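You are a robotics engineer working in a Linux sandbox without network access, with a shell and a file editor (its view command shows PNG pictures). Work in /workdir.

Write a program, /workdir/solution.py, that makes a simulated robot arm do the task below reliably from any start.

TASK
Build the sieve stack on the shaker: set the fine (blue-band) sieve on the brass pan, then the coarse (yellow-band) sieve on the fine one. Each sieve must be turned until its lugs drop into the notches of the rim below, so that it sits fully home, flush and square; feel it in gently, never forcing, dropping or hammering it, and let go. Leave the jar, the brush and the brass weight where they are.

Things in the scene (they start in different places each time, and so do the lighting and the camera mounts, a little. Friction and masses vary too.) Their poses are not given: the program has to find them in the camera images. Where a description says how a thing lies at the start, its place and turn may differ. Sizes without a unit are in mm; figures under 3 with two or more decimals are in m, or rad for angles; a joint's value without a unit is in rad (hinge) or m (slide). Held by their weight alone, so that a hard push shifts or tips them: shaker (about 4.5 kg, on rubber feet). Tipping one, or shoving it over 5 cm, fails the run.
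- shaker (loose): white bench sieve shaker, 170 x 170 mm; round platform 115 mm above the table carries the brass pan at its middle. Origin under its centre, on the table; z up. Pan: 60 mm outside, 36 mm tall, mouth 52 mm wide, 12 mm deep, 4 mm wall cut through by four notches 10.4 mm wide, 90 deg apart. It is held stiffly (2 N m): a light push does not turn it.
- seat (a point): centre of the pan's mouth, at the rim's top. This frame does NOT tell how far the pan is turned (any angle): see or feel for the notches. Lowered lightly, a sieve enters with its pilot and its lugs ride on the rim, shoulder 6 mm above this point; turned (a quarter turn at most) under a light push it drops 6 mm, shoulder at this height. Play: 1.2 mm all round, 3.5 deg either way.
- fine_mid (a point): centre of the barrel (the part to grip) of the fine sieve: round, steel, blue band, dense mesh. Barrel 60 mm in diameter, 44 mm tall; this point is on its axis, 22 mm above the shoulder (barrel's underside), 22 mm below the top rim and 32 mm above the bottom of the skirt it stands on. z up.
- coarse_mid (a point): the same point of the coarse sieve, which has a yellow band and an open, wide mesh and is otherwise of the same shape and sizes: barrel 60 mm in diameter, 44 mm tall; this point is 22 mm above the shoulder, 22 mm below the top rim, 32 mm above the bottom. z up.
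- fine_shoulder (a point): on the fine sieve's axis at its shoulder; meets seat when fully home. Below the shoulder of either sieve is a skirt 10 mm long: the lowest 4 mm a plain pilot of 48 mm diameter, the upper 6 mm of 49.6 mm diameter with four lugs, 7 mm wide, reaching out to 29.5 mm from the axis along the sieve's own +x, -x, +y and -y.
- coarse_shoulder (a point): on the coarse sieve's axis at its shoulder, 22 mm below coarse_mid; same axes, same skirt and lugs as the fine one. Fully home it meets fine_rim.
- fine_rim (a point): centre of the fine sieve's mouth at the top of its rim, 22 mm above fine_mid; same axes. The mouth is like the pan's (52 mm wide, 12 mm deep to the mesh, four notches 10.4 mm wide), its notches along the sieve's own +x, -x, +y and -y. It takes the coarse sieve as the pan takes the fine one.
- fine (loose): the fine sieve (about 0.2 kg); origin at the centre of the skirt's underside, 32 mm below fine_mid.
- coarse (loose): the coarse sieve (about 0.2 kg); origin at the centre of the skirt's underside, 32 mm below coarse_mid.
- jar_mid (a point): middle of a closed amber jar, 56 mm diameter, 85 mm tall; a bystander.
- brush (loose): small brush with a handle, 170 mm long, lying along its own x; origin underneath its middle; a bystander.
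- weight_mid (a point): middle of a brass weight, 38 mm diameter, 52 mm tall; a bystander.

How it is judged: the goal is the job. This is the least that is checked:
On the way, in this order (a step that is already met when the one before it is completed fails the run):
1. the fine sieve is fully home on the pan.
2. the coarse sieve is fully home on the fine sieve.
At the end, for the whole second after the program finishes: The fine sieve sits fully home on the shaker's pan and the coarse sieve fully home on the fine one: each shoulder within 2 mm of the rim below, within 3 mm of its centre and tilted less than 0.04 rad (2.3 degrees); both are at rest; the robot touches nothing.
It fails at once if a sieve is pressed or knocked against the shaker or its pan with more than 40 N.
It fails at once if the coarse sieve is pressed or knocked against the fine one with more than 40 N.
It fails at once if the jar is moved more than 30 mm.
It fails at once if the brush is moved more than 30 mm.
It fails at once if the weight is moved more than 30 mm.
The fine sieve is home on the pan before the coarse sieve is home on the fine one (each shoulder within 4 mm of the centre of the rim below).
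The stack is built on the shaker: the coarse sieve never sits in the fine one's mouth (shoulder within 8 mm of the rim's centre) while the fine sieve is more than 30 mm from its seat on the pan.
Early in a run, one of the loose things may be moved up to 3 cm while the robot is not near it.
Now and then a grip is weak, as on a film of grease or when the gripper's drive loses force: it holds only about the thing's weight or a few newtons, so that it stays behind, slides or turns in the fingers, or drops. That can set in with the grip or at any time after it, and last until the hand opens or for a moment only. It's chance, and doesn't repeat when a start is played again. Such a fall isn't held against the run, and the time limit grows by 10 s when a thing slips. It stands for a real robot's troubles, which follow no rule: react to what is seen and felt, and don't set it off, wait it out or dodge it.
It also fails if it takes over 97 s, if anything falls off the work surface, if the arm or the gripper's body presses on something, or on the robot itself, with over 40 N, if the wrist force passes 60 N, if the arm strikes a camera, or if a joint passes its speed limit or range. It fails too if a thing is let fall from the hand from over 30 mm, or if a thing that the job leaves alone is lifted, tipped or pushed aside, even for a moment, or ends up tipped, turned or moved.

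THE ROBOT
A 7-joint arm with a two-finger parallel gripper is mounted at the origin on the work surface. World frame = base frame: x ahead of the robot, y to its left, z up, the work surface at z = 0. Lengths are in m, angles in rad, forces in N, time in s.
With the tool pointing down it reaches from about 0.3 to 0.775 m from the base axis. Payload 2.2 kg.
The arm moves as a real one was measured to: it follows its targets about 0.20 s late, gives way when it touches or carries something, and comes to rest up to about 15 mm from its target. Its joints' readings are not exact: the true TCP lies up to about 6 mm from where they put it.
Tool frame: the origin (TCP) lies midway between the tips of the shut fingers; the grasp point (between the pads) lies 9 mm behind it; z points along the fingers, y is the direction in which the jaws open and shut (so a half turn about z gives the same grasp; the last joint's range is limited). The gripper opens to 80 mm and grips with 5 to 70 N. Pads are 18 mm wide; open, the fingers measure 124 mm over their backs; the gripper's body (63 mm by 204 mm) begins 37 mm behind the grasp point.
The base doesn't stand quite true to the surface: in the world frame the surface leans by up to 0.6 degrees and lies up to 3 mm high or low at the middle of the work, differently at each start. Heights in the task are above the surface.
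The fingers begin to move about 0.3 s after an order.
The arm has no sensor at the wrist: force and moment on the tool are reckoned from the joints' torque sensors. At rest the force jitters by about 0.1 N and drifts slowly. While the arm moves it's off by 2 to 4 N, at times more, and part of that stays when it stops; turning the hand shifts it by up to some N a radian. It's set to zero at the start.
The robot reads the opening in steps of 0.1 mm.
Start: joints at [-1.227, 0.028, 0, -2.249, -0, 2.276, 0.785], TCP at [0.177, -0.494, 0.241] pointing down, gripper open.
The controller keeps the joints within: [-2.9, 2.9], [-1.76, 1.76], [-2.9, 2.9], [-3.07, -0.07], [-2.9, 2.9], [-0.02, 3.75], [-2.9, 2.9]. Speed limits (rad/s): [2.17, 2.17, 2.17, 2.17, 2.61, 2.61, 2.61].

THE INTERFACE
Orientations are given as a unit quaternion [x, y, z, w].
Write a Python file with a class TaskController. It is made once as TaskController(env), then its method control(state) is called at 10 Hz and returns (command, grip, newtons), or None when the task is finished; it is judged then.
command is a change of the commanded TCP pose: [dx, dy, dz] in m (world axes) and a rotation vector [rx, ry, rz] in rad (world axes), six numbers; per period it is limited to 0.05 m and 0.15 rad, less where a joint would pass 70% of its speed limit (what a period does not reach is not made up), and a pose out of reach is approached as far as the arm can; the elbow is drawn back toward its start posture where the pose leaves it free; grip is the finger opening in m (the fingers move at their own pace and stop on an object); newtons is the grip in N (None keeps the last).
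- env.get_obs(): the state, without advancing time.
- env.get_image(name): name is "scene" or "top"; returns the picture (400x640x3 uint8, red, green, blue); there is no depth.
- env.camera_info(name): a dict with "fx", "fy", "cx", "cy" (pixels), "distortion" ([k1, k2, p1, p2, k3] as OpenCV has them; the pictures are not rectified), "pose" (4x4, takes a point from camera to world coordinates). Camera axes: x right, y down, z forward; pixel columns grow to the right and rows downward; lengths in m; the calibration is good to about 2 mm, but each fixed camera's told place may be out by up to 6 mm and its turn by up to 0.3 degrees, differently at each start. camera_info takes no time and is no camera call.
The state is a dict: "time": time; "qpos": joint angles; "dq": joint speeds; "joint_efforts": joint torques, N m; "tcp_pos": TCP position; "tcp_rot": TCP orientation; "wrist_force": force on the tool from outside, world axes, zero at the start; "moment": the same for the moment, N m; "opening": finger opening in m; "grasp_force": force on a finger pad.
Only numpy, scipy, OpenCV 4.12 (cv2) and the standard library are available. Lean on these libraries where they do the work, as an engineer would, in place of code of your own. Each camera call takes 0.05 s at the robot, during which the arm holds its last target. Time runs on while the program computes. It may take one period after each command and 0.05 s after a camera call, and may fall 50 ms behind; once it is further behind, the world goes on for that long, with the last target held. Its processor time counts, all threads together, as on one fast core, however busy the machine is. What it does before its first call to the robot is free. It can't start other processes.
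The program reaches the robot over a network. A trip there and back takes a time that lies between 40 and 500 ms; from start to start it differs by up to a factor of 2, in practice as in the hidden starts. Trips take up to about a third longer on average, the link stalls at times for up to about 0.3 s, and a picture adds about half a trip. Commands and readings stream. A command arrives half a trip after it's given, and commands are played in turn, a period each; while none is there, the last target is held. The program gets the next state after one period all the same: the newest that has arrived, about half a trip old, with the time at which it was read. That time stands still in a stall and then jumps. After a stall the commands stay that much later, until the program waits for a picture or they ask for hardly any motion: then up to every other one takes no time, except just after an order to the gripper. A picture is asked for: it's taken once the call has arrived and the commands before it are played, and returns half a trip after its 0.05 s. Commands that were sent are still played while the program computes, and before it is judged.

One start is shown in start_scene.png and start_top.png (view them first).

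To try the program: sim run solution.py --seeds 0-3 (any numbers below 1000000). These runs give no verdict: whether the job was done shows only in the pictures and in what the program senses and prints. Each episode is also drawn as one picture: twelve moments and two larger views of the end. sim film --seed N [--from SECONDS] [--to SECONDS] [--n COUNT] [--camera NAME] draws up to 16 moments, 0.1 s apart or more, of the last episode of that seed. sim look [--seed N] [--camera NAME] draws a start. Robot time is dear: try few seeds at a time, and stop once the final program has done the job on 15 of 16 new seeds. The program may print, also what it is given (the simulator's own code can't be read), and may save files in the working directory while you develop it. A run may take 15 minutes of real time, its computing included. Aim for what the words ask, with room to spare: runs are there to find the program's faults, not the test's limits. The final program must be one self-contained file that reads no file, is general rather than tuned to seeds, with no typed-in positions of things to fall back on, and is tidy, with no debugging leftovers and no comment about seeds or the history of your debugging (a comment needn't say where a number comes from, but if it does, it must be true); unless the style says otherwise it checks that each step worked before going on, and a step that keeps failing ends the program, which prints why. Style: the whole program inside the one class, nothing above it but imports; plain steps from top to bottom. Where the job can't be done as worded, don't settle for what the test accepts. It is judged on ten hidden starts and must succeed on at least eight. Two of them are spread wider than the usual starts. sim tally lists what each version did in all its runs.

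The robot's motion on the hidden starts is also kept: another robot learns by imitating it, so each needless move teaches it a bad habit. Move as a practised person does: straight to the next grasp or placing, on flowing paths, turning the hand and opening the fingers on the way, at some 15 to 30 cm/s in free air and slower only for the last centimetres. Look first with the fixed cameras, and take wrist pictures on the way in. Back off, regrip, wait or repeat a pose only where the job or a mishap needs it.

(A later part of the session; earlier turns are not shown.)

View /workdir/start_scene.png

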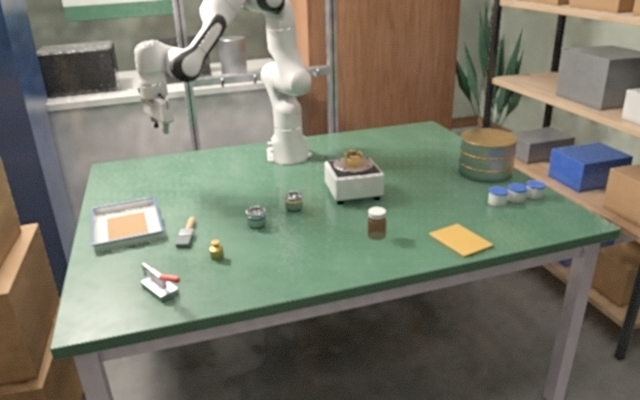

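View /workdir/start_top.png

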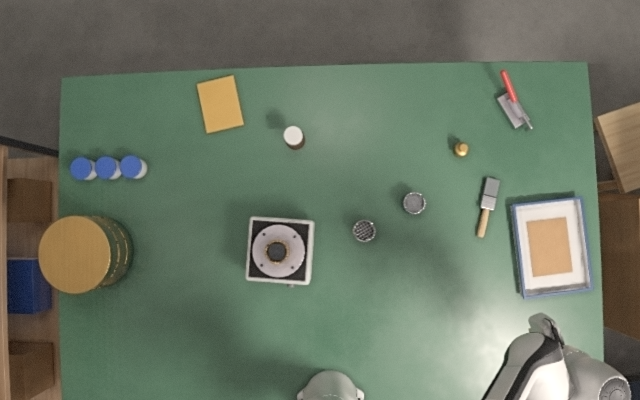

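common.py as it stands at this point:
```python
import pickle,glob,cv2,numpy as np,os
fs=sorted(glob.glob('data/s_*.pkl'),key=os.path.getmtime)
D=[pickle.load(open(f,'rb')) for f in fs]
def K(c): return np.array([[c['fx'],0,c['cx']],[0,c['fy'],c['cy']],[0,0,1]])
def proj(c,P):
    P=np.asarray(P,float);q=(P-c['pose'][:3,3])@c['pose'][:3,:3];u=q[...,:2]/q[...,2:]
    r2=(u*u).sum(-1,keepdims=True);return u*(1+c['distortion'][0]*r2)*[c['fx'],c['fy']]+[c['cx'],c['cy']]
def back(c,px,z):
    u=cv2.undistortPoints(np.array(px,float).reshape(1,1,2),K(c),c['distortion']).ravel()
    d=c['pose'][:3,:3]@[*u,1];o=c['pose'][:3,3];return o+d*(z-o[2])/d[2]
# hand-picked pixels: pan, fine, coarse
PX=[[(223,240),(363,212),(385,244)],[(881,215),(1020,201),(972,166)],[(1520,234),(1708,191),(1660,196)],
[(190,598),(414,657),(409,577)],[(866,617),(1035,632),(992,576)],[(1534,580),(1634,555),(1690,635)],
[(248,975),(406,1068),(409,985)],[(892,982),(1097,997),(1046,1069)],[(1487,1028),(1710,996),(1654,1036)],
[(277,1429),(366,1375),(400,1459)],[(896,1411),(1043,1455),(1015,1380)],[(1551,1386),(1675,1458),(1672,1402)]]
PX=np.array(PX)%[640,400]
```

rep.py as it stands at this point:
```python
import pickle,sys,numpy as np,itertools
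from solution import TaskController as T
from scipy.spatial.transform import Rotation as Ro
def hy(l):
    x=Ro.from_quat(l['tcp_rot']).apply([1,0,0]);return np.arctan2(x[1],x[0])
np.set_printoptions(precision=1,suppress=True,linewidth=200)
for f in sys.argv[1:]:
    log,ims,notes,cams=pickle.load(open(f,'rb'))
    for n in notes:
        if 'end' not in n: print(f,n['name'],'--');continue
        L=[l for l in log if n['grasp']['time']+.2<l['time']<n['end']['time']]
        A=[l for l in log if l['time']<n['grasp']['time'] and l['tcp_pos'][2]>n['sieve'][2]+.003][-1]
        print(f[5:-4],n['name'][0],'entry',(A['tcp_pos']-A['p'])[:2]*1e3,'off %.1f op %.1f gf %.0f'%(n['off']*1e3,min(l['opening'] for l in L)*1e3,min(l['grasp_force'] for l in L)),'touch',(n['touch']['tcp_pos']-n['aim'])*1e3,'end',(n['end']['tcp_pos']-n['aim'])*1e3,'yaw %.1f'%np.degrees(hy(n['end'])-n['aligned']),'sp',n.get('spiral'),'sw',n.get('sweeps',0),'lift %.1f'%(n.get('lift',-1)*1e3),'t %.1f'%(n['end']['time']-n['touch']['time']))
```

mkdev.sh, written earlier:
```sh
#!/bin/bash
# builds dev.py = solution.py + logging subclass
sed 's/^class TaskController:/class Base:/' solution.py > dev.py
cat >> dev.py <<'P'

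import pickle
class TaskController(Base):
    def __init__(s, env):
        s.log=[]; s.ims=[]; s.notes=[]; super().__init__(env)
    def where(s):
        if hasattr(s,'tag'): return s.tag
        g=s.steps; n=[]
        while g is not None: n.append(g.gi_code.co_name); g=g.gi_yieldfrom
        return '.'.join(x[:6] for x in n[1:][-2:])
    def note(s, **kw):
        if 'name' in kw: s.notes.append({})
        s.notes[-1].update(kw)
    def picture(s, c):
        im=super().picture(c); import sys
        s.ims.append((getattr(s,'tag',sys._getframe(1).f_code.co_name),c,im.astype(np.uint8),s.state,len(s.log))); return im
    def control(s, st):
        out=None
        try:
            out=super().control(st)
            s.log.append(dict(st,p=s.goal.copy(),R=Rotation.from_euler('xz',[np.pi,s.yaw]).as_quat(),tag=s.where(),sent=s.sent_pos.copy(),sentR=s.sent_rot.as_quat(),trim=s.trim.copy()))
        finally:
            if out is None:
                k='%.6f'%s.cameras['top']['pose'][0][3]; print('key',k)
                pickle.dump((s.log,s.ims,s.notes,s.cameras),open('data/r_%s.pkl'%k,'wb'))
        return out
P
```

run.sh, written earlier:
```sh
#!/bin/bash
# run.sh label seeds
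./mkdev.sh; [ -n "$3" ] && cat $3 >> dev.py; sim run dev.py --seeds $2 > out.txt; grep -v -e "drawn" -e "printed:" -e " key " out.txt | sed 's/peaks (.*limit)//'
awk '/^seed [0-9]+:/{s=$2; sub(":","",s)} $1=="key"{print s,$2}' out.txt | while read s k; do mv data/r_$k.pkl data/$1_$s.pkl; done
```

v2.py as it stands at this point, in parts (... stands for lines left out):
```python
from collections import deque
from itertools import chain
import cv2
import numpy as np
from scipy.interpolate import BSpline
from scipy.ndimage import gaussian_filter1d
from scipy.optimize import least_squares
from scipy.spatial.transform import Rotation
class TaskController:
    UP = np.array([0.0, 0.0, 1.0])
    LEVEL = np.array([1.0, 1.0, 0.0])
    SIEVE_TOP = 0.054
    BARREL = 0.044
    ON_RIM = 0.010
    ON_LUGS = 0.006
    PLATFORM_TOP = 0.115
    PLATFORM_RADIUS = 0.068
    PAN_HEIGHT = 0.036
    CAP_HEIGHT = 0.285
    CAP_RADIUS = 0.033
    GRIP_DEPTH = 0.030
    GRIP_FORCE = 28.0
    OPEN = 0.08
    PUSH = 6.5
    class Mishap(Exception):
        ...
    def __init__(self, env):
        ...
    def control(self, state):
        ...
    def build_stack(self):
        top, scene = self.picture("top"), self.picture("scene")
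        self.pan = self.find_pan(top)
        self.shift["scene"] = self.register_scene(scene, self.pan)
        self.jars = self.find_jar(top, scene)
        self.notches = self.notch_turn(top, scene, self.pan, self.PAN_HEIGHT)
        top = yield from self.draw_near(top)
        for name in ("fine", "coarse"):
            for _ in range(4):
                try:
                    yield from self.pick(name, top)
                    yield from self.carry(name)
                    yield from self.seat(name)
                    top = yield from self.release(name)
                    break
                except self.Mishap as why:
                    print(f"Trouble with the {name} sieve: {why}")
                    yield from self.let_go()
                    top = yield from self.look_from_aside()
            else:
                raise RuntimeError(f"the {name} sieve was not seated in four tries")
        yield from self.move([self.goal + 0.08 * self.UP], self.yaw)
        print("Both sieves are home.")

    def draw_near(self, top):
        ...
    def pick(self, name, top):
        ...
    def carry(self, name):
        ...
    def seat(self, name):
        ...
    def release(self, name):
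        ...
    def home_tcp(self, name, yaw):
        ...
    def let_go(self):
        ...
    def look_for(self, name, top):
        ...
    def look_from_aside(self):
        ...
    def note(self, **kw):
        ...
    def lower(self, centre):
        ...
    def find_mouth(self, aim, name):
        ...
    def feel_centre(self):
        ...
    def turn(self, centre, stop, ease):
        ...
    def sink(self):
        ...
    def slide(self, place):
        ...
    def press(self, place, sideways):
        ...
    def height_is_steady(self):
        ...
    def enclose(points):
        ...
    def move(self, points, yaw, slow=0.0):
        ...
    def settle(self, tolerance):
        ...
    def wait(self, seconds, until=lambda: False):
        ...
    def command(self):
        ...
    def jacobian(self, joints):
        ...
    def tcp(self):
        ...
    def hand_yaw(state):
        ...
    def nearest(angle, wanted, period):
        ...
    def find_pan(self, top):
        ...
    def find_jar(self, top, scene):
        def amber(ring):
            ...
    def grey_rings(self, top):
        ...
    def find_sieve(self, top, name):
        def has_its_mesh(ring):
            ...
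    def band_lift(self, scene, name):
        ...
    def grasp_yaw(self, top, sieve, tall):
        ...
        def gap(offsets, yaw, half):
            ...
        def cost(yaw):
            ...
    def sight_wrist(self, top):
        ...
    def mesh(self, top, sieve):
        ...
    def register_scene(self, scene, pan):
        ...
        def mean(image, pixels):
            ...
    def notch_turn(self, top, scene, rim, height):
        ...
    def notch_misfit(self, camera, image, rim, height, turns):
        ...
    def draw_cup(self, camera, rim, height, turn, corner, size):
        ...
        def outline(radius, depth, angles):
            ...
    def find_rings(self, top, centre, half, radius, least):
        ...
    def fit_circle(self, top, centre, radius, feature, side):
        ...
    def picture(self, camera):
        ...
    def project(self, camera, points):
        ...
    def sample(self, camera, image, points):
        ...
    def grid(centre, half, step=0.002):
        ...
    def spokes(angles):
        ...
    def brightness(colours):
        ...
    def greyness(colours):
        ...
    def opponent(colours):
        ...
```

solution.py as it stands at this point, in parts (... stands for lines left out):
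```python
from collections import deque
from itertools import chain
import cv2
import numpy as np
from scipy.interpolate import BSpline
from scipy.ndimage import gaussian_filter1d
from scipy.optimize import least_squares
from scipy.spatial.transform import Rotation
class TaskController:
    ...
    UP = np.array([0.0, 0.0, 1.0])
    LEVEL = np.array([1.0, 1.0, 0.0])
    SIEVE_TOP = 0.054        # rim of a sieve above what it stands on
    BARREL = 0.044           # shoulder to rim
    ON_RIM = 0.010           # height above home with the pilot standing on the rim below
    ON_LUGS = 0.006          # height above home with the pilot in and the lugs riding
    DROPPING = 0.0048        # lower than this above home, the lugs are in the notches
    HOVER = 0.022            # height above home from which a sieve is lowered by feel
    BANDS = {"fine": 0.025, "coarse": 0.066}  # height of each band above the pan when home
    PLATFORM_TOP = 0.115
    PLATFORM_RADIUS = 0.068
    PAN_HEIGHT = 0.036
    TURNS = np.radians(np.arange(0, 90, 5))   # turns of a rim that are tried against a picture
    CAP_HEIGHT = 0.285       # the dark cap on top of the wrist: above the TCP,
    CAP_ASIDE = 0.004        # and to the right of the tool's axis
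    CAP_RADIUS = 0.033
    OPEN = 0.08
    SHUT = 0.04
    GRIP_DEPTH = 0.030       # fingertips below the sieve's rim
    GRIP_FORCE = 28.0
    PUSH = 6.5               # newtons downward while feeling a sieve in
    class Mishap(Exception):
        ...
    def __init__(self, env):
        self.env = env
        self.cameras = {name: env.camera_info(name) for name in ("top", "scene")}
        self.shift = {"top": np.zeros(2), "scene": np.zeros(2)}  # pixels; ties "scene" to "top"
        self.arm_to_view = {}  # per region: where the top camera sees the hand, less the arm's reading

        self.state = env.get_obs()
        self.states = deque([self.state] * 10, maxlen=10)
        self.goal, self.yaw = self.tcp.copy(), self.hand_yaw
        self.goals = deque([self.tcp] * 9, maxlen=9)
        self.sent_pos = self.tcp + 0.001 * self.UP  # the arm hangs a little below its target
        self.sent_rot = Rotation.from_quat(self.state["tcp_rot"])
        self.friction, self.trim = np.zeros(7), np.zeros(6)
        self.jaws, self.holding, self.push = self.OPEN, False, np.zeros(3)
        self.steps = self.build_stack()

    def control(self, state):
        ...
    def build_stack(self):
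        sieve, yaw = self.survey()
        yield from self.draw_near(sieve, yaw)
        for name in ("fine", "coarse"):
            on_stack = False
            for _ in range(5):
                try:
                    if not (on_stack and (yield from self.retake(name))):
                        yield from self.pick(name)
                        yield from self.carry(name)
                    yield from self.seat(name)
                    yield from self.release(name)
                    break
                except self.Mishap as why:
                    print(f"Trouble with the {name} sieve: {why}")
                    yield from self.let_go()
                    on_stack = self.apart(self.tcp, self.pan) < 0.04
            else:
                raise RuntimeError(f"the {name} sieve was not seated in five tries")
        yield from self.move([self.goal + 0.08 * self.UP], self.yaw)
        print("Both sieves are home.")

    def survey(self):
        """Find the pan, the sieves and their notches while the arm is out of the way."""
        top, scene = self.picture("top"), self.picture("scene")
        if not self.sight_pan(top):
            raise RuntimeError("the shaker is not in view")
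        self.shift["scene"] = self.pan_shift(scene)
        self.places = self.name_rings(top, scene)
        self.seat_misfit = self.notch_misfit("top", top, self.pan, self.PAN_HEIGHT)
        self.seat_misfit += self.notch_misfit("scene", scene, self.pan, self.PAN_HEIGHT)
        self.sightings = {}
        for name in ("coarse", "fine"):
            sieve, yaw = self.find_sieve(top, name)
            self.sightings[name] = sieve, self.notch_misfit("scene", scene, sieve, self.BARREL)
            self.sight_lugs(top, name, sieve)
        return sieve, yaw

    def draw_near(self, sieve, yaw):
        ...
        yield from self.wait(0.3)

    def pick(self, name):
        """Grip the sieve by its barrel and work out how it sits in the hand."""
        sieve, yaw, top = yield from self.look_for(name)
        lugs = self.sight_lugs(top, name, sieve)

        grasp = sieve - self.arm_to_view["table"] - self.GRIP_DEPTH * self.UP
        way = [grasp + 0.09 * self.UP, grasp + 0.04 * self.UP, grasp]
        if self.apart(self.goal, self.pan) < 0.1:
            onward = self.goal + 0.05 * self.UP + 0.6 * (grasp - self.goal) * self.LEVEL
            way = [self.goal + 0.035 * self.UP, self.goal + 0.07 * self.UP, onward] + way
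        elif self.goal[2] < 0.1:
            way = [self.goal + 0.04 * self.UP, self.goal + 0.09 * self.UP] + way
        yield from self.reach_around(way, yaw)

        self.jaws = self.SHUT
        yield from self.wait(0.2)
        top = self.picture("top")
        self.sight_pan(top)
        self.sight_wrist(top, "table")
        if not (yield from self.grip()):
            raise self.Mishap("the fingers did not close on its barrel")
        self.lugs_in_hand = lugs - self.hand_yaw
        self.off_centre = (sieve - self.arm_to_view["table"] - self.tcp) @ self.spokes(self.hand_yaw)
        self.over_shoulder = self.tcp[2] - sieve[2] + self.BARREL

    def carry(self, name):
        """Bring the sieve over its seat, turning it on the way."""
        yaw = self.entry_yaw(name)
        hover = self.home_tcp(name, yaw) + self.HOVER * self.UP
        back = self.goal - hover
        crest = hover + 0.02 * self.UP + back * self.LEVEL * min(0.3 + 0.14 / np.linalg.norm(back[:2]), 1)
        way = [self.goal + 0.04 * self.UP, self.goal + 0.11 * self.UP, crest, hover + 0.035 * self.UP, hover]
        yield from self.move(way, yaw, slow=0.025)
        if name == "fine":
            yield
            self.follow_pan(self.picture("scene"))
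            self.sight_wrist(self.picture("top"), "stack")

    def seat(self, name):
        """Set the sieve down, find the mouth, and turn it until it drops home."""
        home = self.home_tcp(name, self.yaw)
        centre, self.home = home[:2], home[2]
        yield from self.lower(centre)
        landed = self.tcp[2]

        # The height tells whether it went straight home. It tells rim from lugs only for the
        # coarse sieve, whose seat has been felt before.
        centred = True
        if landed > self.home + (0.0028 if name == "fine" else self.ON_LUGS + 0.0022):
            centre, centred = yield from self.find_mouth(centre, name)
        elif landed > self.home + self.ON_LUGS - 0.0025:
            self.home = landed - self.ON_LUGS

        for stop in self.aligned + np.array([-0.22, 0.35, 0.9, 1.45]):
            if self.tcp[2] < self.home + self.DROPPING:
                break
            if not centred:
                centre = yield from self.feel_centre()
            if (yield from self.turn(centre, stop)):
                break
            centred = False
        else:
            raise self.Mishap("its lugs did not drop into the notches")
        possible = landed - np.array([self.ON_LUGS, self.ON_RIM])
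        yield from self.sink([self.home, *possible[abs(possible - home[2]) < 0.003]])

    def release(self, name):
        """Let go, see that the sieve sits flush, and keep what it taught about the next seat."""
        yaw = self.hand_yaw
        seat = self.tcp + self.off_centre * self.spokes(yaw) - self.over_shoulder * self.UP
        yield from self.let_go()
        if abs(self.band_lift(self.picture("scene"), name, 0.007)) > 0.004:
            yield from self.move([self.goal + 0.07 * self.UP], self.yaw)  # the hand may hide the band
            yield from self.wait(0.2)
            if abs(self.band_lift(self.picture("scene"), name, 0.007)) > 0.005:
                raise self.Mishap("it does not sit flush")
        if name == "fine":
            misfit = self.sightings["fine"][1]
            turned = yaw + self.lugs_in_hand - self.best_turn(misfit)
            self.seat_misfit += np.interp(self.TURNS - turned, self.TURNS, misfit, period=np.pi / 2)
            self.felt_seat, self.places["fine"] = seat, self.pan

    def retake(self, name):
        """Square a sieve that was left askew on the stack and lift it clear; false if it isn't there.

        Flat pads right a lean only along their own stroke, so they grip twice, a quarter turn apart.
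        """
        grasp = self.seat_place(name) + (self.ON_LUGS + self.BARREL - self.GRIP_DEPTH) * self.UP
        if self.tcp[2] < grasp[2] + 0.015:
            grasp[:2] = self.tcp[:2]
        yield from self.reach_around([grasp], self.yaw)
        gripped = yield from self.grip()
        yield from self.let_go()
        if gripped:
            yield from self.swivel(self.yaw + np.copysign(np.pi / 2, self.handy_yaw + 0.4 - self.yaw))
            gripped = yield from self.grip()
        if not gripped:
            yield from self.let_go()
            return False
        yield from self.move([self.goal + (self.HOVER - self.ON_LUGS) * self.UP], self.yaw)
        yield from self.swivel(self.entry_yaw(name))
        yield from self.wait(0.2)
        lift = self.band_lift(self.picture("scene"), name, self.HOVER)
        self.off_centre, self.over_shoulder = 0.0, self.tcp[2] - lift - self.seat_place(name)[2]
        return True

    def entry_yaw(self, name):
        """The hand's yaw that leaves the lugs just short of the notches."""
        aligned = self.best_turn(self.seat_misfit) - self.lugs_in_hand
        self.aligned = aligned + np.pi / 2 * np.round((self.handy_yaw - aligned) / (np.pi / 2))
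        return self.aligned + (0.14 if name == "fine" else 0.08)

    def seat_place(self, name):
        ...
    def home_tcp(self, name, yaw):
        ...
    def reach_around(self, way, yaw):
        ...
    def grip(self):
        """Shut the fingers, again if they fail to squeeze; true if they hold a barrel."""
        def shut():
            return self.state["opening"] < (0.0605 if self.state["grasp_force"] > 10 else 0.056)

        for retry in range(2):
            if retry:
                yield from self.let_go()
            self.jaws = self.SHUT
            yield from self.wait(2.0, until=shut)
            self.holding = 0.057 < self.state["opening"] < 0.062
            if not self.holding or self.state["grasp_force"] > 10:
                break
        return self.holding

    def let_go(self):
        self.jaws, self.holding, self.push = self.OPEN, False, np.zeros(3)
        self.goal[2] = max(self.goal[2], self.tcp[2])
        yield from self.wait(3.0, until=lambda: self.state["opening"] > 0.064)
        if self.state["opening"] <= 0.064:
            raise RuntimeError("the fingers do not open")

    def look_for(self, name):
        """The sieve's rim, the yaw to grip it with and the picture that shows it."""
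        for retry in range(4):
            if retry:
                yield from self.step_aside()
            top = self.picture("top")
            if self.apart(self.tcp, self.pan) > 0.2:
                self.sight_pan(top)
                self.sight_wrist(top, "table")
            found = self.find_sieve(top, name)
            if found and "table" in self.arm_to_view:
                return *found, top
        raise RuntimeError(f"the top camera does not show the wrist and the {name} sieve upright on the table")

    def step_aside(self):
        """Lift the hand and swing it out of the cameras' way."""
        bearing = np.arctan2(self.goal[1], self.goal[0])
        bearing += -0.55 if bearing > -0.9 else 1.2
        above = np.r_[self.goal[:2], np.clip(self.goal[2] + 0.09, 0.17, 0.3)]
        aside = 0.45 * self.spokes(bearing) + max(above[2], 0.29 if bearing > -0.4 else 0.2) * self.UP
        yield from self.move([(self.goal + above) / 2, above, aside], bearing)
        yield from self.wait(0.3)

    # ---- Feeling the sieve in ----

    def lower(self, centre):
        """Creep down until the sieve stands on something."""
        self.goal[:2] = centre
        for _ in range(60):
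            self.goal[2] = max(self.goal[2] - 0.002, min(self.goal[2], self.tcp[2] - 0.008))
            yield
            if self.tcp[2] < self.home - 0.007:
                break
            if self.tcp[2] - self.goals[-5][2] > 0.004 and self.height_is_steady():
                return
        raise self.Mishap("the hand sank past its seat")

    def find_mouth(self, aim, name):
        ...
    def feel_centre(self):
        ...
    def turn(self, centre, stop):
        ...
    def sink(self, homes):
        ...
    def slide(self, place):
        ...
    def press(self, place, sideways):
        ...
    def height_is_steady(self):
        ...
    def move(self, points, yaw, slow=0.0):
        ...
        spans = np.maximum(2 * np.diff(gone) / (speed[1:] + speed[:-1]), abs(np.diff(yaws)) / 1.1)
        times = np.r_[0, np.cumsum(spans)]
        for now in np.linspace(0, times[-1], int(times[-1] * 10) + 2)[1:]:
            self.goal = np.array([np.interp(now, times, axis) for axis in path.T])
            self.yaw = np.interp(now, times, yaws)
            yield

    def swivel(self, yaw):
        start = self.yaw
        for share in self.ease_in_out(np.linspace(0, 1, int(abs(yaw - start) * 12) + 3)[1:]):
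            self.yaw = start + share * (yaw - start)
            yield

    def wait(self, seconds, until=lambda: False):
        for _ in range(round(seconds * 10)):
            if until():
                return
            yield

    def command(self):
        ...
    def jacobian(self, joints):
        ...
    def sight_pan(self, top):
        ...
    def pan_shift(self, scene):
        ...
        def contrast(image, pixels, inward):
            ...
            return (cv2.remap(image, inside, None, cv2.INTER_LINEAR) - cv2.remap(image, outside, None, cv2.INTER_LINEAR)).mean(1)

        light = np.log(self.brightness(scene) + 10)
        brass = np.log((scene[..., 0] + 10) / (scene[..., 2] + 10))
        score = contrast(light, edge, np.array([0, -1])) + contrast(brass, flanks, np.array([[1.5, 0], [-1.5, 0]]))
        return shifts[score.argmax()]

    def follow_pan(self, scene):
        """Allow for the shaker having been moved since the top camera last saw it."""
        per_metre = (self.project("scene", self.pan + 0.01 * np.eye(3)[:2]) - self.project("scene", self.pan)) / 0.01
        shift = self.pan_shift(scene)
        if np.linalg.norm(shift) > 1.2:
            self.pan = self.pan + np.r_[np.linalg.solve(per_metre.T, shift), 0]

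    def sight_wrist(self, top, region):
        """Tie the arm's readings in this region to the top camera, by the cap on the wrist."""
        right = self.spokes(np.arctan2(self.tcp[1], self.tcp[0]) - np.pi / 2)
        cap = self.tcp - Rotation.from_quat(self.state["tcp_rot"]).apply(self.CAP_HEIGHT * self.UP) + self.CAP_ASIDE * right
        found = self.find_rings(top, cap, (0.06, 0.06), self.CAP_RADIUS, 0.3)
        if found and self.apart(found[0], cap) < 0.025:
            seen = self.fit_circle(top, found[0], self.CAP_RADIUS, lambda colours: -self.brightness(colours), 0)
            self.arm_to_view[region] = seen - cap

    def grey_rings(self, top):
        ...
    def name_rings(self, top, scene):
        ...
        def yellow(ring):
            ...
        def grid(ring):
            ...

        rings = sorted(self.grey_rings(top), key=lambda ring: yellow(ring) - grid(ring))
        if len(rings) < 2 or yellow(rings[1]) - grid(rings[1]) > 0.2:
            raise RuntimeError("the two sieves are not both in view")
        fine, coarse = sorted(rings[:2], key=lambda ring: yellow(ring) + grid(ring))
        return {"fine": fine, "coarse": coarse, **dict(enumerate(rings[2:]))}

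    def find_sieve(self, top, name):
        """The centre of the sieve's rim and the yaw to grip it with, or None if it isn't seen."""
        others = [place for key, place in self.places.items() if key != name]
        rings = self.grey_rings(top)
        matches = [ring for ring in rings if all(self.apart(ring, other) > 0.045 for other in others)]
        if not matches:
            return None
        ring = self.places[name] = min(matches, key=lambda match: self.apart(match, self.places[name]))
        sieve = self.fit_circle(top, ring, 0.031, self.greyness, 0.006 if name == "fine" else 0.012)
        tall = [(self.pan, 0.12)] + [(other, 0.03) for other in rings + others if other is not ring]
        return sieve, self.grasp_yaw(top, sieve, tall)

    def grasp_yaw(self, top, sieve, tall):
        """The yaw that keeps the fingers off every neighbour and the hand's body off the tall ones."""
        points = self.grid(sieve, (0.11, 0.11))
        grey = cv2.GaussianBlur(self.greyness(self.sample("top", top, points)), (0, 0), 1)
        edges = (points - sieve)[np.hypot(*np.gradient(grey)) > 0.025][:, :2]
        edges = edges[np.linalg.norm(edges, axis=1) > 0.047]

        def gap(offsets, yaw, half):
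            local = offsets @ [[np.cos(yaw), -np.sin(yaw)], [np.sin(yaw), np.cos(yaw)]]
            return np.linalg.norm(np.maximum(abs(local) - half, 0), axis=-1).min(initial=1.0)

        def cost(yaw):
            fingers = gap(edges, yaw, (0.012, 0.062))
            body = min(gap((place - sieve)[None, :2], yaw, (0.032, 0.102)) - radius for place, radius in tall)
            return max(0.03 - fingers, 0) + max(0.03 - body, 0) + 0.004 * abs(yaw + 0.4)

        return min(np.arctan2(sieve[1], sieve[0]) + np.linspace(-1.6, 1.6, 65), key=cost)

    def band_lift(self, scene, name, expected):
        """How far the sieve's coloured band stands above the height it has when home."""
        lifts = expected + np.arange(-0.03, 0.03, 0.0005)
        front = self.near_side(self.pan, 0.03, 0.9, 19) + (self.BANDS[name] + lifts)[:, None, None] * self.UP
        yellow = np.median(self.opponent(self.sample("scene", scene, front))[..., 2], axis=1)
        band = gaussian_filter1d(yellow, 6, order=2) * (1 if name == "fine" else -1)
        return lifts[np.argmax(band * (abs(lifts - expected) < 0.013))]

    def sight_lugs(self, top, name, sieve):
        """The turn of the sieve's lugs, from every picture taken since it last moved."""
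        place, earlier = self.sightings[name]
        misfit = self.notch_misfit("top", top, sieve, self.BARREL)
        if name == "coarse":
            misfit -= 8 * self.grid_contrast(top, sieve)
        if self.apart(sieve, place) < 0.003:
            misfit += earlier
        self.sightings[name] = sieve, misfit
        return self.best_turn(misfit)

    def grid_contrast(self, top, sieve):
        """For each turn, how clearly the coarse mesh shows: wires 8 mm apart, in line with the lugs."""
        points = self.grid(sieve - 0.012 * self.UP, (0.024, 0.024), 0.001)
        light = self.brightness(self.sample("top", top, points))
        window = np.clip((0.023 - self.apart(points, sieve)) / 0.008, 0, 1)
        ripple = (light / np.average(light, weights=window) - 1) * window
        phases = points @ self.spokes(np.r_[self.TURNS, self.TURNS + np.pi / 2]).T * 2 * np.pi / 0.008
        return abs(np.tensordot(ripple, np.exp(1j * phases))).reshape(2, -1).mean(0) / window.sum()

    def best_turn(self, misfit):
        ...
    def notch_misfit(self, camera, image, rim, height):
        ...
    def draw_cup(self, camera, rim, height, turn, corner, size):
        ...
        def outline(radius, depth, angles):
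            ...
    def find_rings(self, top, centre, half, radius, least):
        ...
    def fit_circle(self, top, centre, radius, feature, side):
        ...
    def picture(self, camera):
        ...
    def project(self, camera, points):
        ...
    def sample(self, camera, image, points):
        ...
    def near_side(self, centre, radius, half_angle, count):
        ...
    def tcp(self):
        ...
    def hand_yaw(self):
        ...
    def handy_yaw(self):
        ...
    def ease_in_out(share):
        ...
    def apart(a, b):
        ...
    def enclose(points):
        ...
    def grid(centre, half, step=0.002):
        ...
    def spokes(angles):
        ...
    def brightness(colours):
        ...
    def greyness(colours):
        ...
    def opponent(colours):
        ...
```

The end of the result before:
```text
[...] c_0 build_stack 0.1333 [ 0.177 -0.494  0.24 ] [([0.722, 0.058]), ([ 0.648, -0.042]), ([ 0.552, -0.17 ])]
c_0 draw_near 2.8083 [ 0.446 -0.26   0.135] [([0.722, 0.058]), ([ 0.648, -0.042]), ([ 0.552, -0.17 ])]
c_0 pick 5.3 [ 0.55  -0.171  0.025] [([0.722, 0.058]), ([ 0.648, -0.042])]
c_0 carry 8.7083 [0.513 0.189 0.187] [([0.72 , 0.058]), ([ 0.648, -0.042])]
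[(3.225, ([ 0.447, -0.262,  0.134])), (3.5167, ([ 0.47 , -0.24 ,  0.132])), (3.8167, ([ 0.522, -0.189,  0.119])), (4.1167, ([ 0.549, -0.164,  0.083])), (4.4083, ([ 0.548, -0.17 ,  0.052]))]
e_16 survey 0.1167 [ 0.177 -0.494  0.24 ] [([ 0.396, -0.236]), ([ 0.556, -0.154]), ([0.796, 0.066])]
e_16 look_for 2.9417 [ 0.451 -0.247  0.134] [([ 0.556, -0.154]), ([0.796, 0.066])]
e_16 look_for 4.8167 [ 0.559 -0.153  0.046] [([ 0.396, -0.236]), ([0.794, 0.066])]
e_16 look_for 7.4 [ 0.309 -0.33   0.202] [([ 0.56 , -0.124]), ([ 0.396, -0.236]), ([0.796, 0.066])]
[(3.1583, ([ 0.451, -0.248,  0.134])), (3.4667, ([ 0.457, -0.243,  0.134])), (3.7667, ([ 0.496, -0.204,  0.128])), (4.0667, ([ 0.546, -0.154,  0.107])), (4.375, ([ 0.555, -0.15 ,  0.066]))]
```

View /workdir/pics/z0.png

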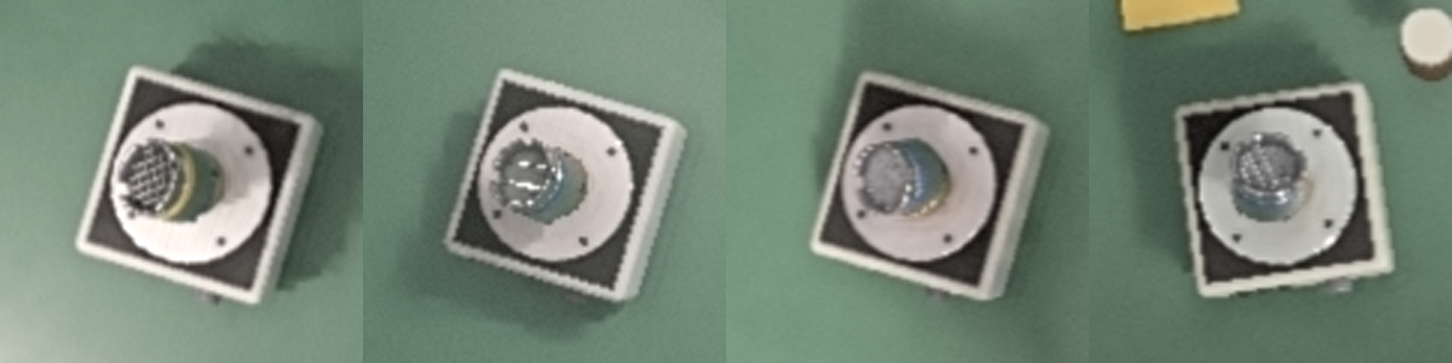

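```bash
cd /workdir; cp solution.py v6.py; cat > ed.py <<'E'
s=open('v6.py').read()
def cut(a,b,new):
    global s
    i=s.index(a);j=s.index(b,i);s=s[:i]+new+s[j:]
def rep(a,b):
    global s
    assert a in s,a
    s=s.replace(a,b)
cut("        sieve, yaw = self.survey()","                    yield from self.seat(name)",'''        self.survey()
        for name in ("fine", "coarse"):
            on_stack = False
            for attempt in range(4):
                try:
                    if on_stack:
                        yield from self.put_back(name)
                    if name == "fine" and attempt == 0:
                        yield from self.draw_near(name)
                    else:
                        yield from self.look_for(name)
                    yield from self.pick(name)
                    yield from self.carry(name)
''')
rep("five tries","four tries")
cut("        self.sightings = {}","        grasp = sieve -",'''        self.first_scene = scene
        for name in ("fine", "coarse"):
            self.sight_sieve(top, name)
            self.lug_misfits[name] += self.notch_misfit("scene", scene, self.places[name], self.BARREL)

    def draw_near(self, name):
        """Go to just above the sieve and see whether it is still where it was at the start."""
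        above = self.places[name] + 0.04 * self.UP
        yield from self.move([above + 0.05 * self.UP, above], self.grasp_yaws[name])
        yield
        scene, top = self.picture("scene"), self.picture("top")
        self.sight_wrist(top, "table")
        if not (self.follow_sieve(scene, name) and self.arm_to_view):
            yield from self.look_for(name)

    def look_for(self, name):
        """Find the sieve on the table with the top camera, moving the arm if it is in the way."""
        for retry in range(4):
            if retry:
                yield from self.step_aside()
            top = self.picture("top")
            if self.apart(self.tcp, self.pan) > 0.2:
                self.sight_pan(top)
                self.sight_wrist(top, "table")
            if self.sight_sieve(top, name) and self.arm_to_view:
                return
        raise RuntimeError(f"the top camera does not show both the wrist and the {name} sieve upright on the table")

    def pick(self, name):
        """Grip the sieve by its barrel and work out how it sits in the hand."""
        sieve = self.places[name]
''')
cut("        way = [grasp + 0.09","        self.jaws = self.SHUT",'''        way = [grasp + 0.09 * self.UP, grasp + 0.04 * self.UP, grasp]
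        if self.apart(self.goal, grasp) < 0.06:
            way[0][2] = self.goal[2] - 0.005
        elif self.apart(self.goal, self.pan) < 0.1:
            way = self.way_off_stack(grasp) + way
        yield from self.reach_around(way, self.grasp_yaws[name])

''')
rep("        if not (yield from self.grip()):\n            raise",'        if not (yield from self.grip()) or self.state["opening"] > 0.062:\n            raise')
rep("lugs - self.hand_yaw","self.best_turn(self.lug_misfits[name]) - self.hand_yaw")
rep('self.sightings["fine"][1]','self.lug_misfits[name]');rep("name, 0.007))","name))")
rep('self.places["fine"] = seat','self.places[name] = seat')
cut("    def retake","    def entry_yaw",'''    def put_back(self, name):
        """Take a sieve that was left askew on the stack to the table, where it levels itself."""
        grasp = self.seat_place(name) + (self.ON_LUGS + self.BARREL - self.GRIP_DEPTH) * self.UP
        if self.tcp[2] > grasp[2] + 0.008:
            yield from self.reach_around([np.r_[grasp[:2], self.goal[2]], grasp], self.yaw)
        if (yield from self.grip()):
            spot = self.places[name] - self.arm_to_view["table"] - self.GRIP_DEPTH * self.UP
            way = self.way_off_stack(spot) + [spot + 0.14 * self.UP, spot + 0.07 * self.UP, spot + self.HOVER * self.UP]
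            yield from self.move(way, self.grasp_yaws[name], slow=0.025)
            yield from self.lower(spot[:2], spot[2] - 0.016)
        yield from self.let_go()

    # ---- Parts of the steps ----

    def way_off_stack(self, place):
        """Guide points that leave the stack upward and clear the shaker toward a place on the table."""
        onward = self.goal + 0.05 * self.UP + 0.6 * (place - self.goal) * self.LEVEL
        return [self.goal + 0.035 * self.UP, self.goal + 0.07 * self.UP, onward]

''')
rep("self.lower(centre)","self.lower(centre, self.home - 0.007)");rep("def lower(self, centre)","def lower(self, centre, lowest)");rep("self.tcp[2] < self.home - 0.007","self.tcp[2] < lowest")
rep("the hand sank past its seat","the hand sank lower than the sieve can go")
rep('''            return self.state["opening"] < (0.0605 if self.state["grasp_force"] > 10 else 0.056)''','''            opening = self.state["opening"]
            stopped = opening < 0.0605 or abs(opening - self.states[-5]["opening"]) < 0.0003
            return opening < 0.056 or (stopped and self.state["grasp_force"] > 10)''')
rep('0.057 < self.state["opening"] < 0.062','0.057 < self.state["opening"] < 0.078')
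rep("true if they hold a barrel","true if they hold a sieve")
cut("        yield from self.wait(3.0, until","    def step_aside",'''        wide = np.clip(self.state["opening"] + 0.004, 0.064, 0.079)
        yield from self.wait(3.0, until=lambda: self.state["opening"] > wide)
        if self.state["opening"] <= wide:
            raise RuntimeError("the fingers do not open")

''')
cut("    def swivel","    def wait(self","")
cut("    def find_sieve","    def grasp_yaw",'''    def sight_sieve(self, top, name):
        """Note the centre of the sieve's rim, its lugs and the yaw to grip it with; false if not seen."""
        others = [place for key, place in self.places.items() if key != name]
        rings = [ring for ring in self.grey_rings(top) if self.apart(ring, self.tcp) > 0.09]
        matches = [ring for ring in rings if all(self.apart(ring, other) > 0.045 for other in others)]
        if not matches:
            return False
        ring = min(matches, key=lambda match: self.apart(match, self.places[name]))
        sieve = self.fit_circle(top, ring, 0.031, self.greyness, 0.006 if name == "fine" else 0.012)
        misfit = self.notch_misfit("top", top, sieve, self.BARREL)
        if name == "coarse":
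            misfit -= 8 * self.grid_contrast(top, sieve)
        if self.apart(sieve, self.places[name]) < 0.003:
            misfit += self.lug_misfits.get(name, 0)
        tall = [(self.pan, 0.12)] + [(other, 0.03) for other in rings + others if other is not ring]
        self.places[name], self.lug_misfits[name] = sieve, misfit
        self.grasp_yaws[name] = self.grasp_yaw(top, sieve, tall)
        return True

    def follow_sieve(self, scene, name):
        """Match the sieve against the first scene picture and allow for a move; false if in doubt."""
        middle = self.places[name] - 0.02 * self.UP
        pixel = tuple(self.project("scene", middle).round())

        def detail(image, size):
            patch = cv2.resize(cv2.getRectSubPix(image, size, pixel), None, fx=4, fy=4, interpolation=cv2.INTER_CUBIC)
            patch = self.opponent(patch) * np.float32([0.5, 1, 1.5])
            return patch - cv2.GaussianBlur(patch, (0, 0), 12)

        before, now = detail(self.first_scene, (61, 49)), detail(scene, (61, 49))
        match = cv2.matchTemplate(now, before[44:-44, 68:-68], cv2.TM_CCOEFF_NORMED)
        _, likeness, _, corner = cv2.minMaxLoc(match)
        self.places[name] = self.places[name] + self.level_move(middle, (np.array(corner) - [68, 44]) / 4)
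        return likeness > 0.55

''')
cut("    def follow_pan","    def sight_wrist",'''    def level_move(self, place, shift):
        """The level move of a place that shifts it so in the scene picture; none for about a pixel."""
        if np.linalg.norm(shift) < 1.1:
            return np.zeros(3)
        per_metre = (self.project("scene", place + 0.01 * np.eye(3)[:2]) - self.project("scene", place)) / 0.01
        return np.r_[np.linalg.solve(per_metre.T, shift), 0]

''')
rep('self.follow_pan(self.picture("scene"))','self.pan = self.pan + self.level_move(self.pan, self.pan_shift(self.picture("scene")))')
cut("    def sight_lugs","    def grid_contrast","")
rep("name, expected):","name):");rep("expected + np.arange(-0.03, 0.03, 0.0005)","np.arange(-0.025, 0.04, 0.0005)");rep("(abs(lifts - expected) < 0.013)","(lifts > -0.008) * (lifts < 0.02)")
rep("max(0.03 - fingers, 0) + max(0.03 - body, 0)","max(0.04 - fingers, 0) + max(0.04 - body, 0)")
rep("less the arm's reading\n","less the arm's reading\n        self.places, self.lug_misfits, self.grasp_yaws = {}, {}, {}\n")
open('solution.py','w').write(s)
s=open('mkdev.sh').read()
cut("    def look_for","    def pick","");s=s.replace("s._s","s.places[name]").replace("def lower(s,c)","def lower(s,c,z)").replace("lower(c)","lower(c,z)")
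open('mkdev.sh','w').write(s)
E
python3 ed.py
cat > inj1.py <<'E'
Logged=TaskController
class TaskController(Logged):
    done=()
    def seat(s,name):
        if name not in s.done:   # leave it off-centre on the rim so that it tips into the mouth
            s.done+=(name,);h=s.home_tcp(name,s.yaw);s.home=h[2];a=s.pan[0]*1e4+len(s.done)*2
            yield from s.lower(h[:2]+.007*np.array([np.cos(a),np.sin(a)]),0);raise s.Mishap('INJECTED')
        yield from super().seat(name)
E
cat > fs.py <<'E'
from common import *
import sys
from solution import TaskController as T
np.set_printoptions(precision=1,suppress=True,linewidth=220)
mm=cv2.minMaxLoc
def spy(m):
    r=mm(m);print('  like %.2f'%r[1],(np.array(r[3])-[68,44])/4,end=' ');return r
cv2.minMaxLoc=spy
for f in sys.argv[1:]:
    log,ims,ns,c=pickle.load(open(f,'rb'));t=T.__new__(T);t.cameras=c;t.shift={'top':0,'scene':0};it=iter(ims);t.picture=lambda c:next(it)[2].astype(np.float32);t.state=ims[0][3];t.lug_misfits={};t.grasp_yaws={}
    t.survey();p=t.places['fine'];t.follow_sieve(t.picture(0),'fine');print(f,(t.places['fine']-p)*1e3)
E
./run.sh g 15,0,16,8 inj1.py; python3 rep.py data/g_*.pkl; python3 fs.py data/g_*.pkl
```

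```text
seed 15: ran (70.17 s, 1.23 s of it while the program computed)
  : {'wrist_N': 7.84, 'joint_speed': 0.36}
    Trouble with the fine sieve: INJECTED
    Trouble with the coarse sieve: INJECTED
    Both sieves are home.
seed 0: ran (72.47 s, 1.31 s of it while the program computed)
  : {'wrist_N': 7.41, 'joint_speed': 0.49}
    Trouble with the fine sieve: INJECTED
    Trouble with the coarse sieve: INJECTED
    Trouble with the coarse sieve: it slipped out of the fingers
    Both sieves are home.
seed 16: ran (67.01 s, 1.21 s of it while the program computed)
  : {'wrist_N': 7.73, 'joint_speed': 0.41}
    Trouble with the fine sieve: INJECTED
    Trouble with the coarse sieve: INJECTED
    Both sieves are home.
seed 8: ran (80.7 s, 1.23 s of it while the program computed)
  : {'wrist_N': 8.74, 'joint_speed': 0.34}
    Trouble with the fine sieve: INJECTED
    Trouble with the coarse sieve: INJECTED
    Both sieves are home.
4 run
data/g_0.pkl fine --
g_0 f entry [-1.7  3.3] off -0.1 op 59.5 gf 28 touch [ 0.8 -0.8  8.2] end [-1.2 -0.2  2.5] yaw -0.3 sp -26 sw 1 lift 0.0 t 5.5
data/g_0.pkl coarse --
data/g_0.pkl coarse --
g_0 c entry [-2.9  1.6] off -0.7 op 59.5 gf 28 touch [ 0.6 -0.  -1.1] end [ 0.8  0.  -1.2] yaw 4.9 sp None sw 0 lift 0.5 t 0.6
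data/g_15.pkl fine --
g_15 f entry [0.7 4.1] off 2.8 op 59.5 gf 28 touch [ 1.1 -0.9 10.9] end [-1.6  0.5  5.2] yaw -0.7 sp -26 sw 1 lift -1.5 t 5.4
data/g_15.pkl coarse --
g_15 c entry [-2.2  2.8] off 1.2 op 59.5 gf 28 touch [ 0.9 -0.8  8.3] end [ 0.7  0.6 -1.5] yaw -3.0 sp 4 sw 1 lift -2.0 t 2.6
data/g_16.pkl fine --
g_16 f entry [-1.9  3.9] off 0.5 op 59.5 gf 28 touch [ 0.3 -0.7  8.9] end [ 2.   2.5 -0.6] yaw -2.5 sp 5 sw 1 lift -1.0 t 4.9
data/g_16.pkl coarse --
g_16 c entry [0.3 4.6] off -0.5 op 59.5 gf 28 touch [ 0.5 -0.9 -0.5] end [ 0.7 -0.8 -0.4] yaw 3.9 sp None sw 0 lift 1.0 t 0.6
data/g_8.pkl fine --
g_8 f entry [0.1 3.5] off -0.4 op 59.5 gf 28 touch [ 0.6 -0.3  5.9] end [-0.7  0.9  0.2] yaw 29.1 sp -26 sw 3 lift 0.5 t 18.5
data/g_8.pkl coarse --
g_8 c entry [-1.9  5.4] off 0.1 op 59.5 gf 28 touch [ 0.6 -1.3  9.6] end [-0.6  1.  -0.3] yaw -2.7 sp 5 sw 1 lift 2.5 t 2.8
  like 0.94 [0. 0.] data/g_0.pkl [0. 0. 0.]
  like 0.83 [-7.8 -0.8] data/g_15.pkl [-12.3 -23.7   0. ]
  like 0.87 [0. 0.] data/g_16.pkl [0. 0. 0.]
  like 0.74 [2.2 1.5] data/g_8.pkl [15.1  5.1  0. ]
```

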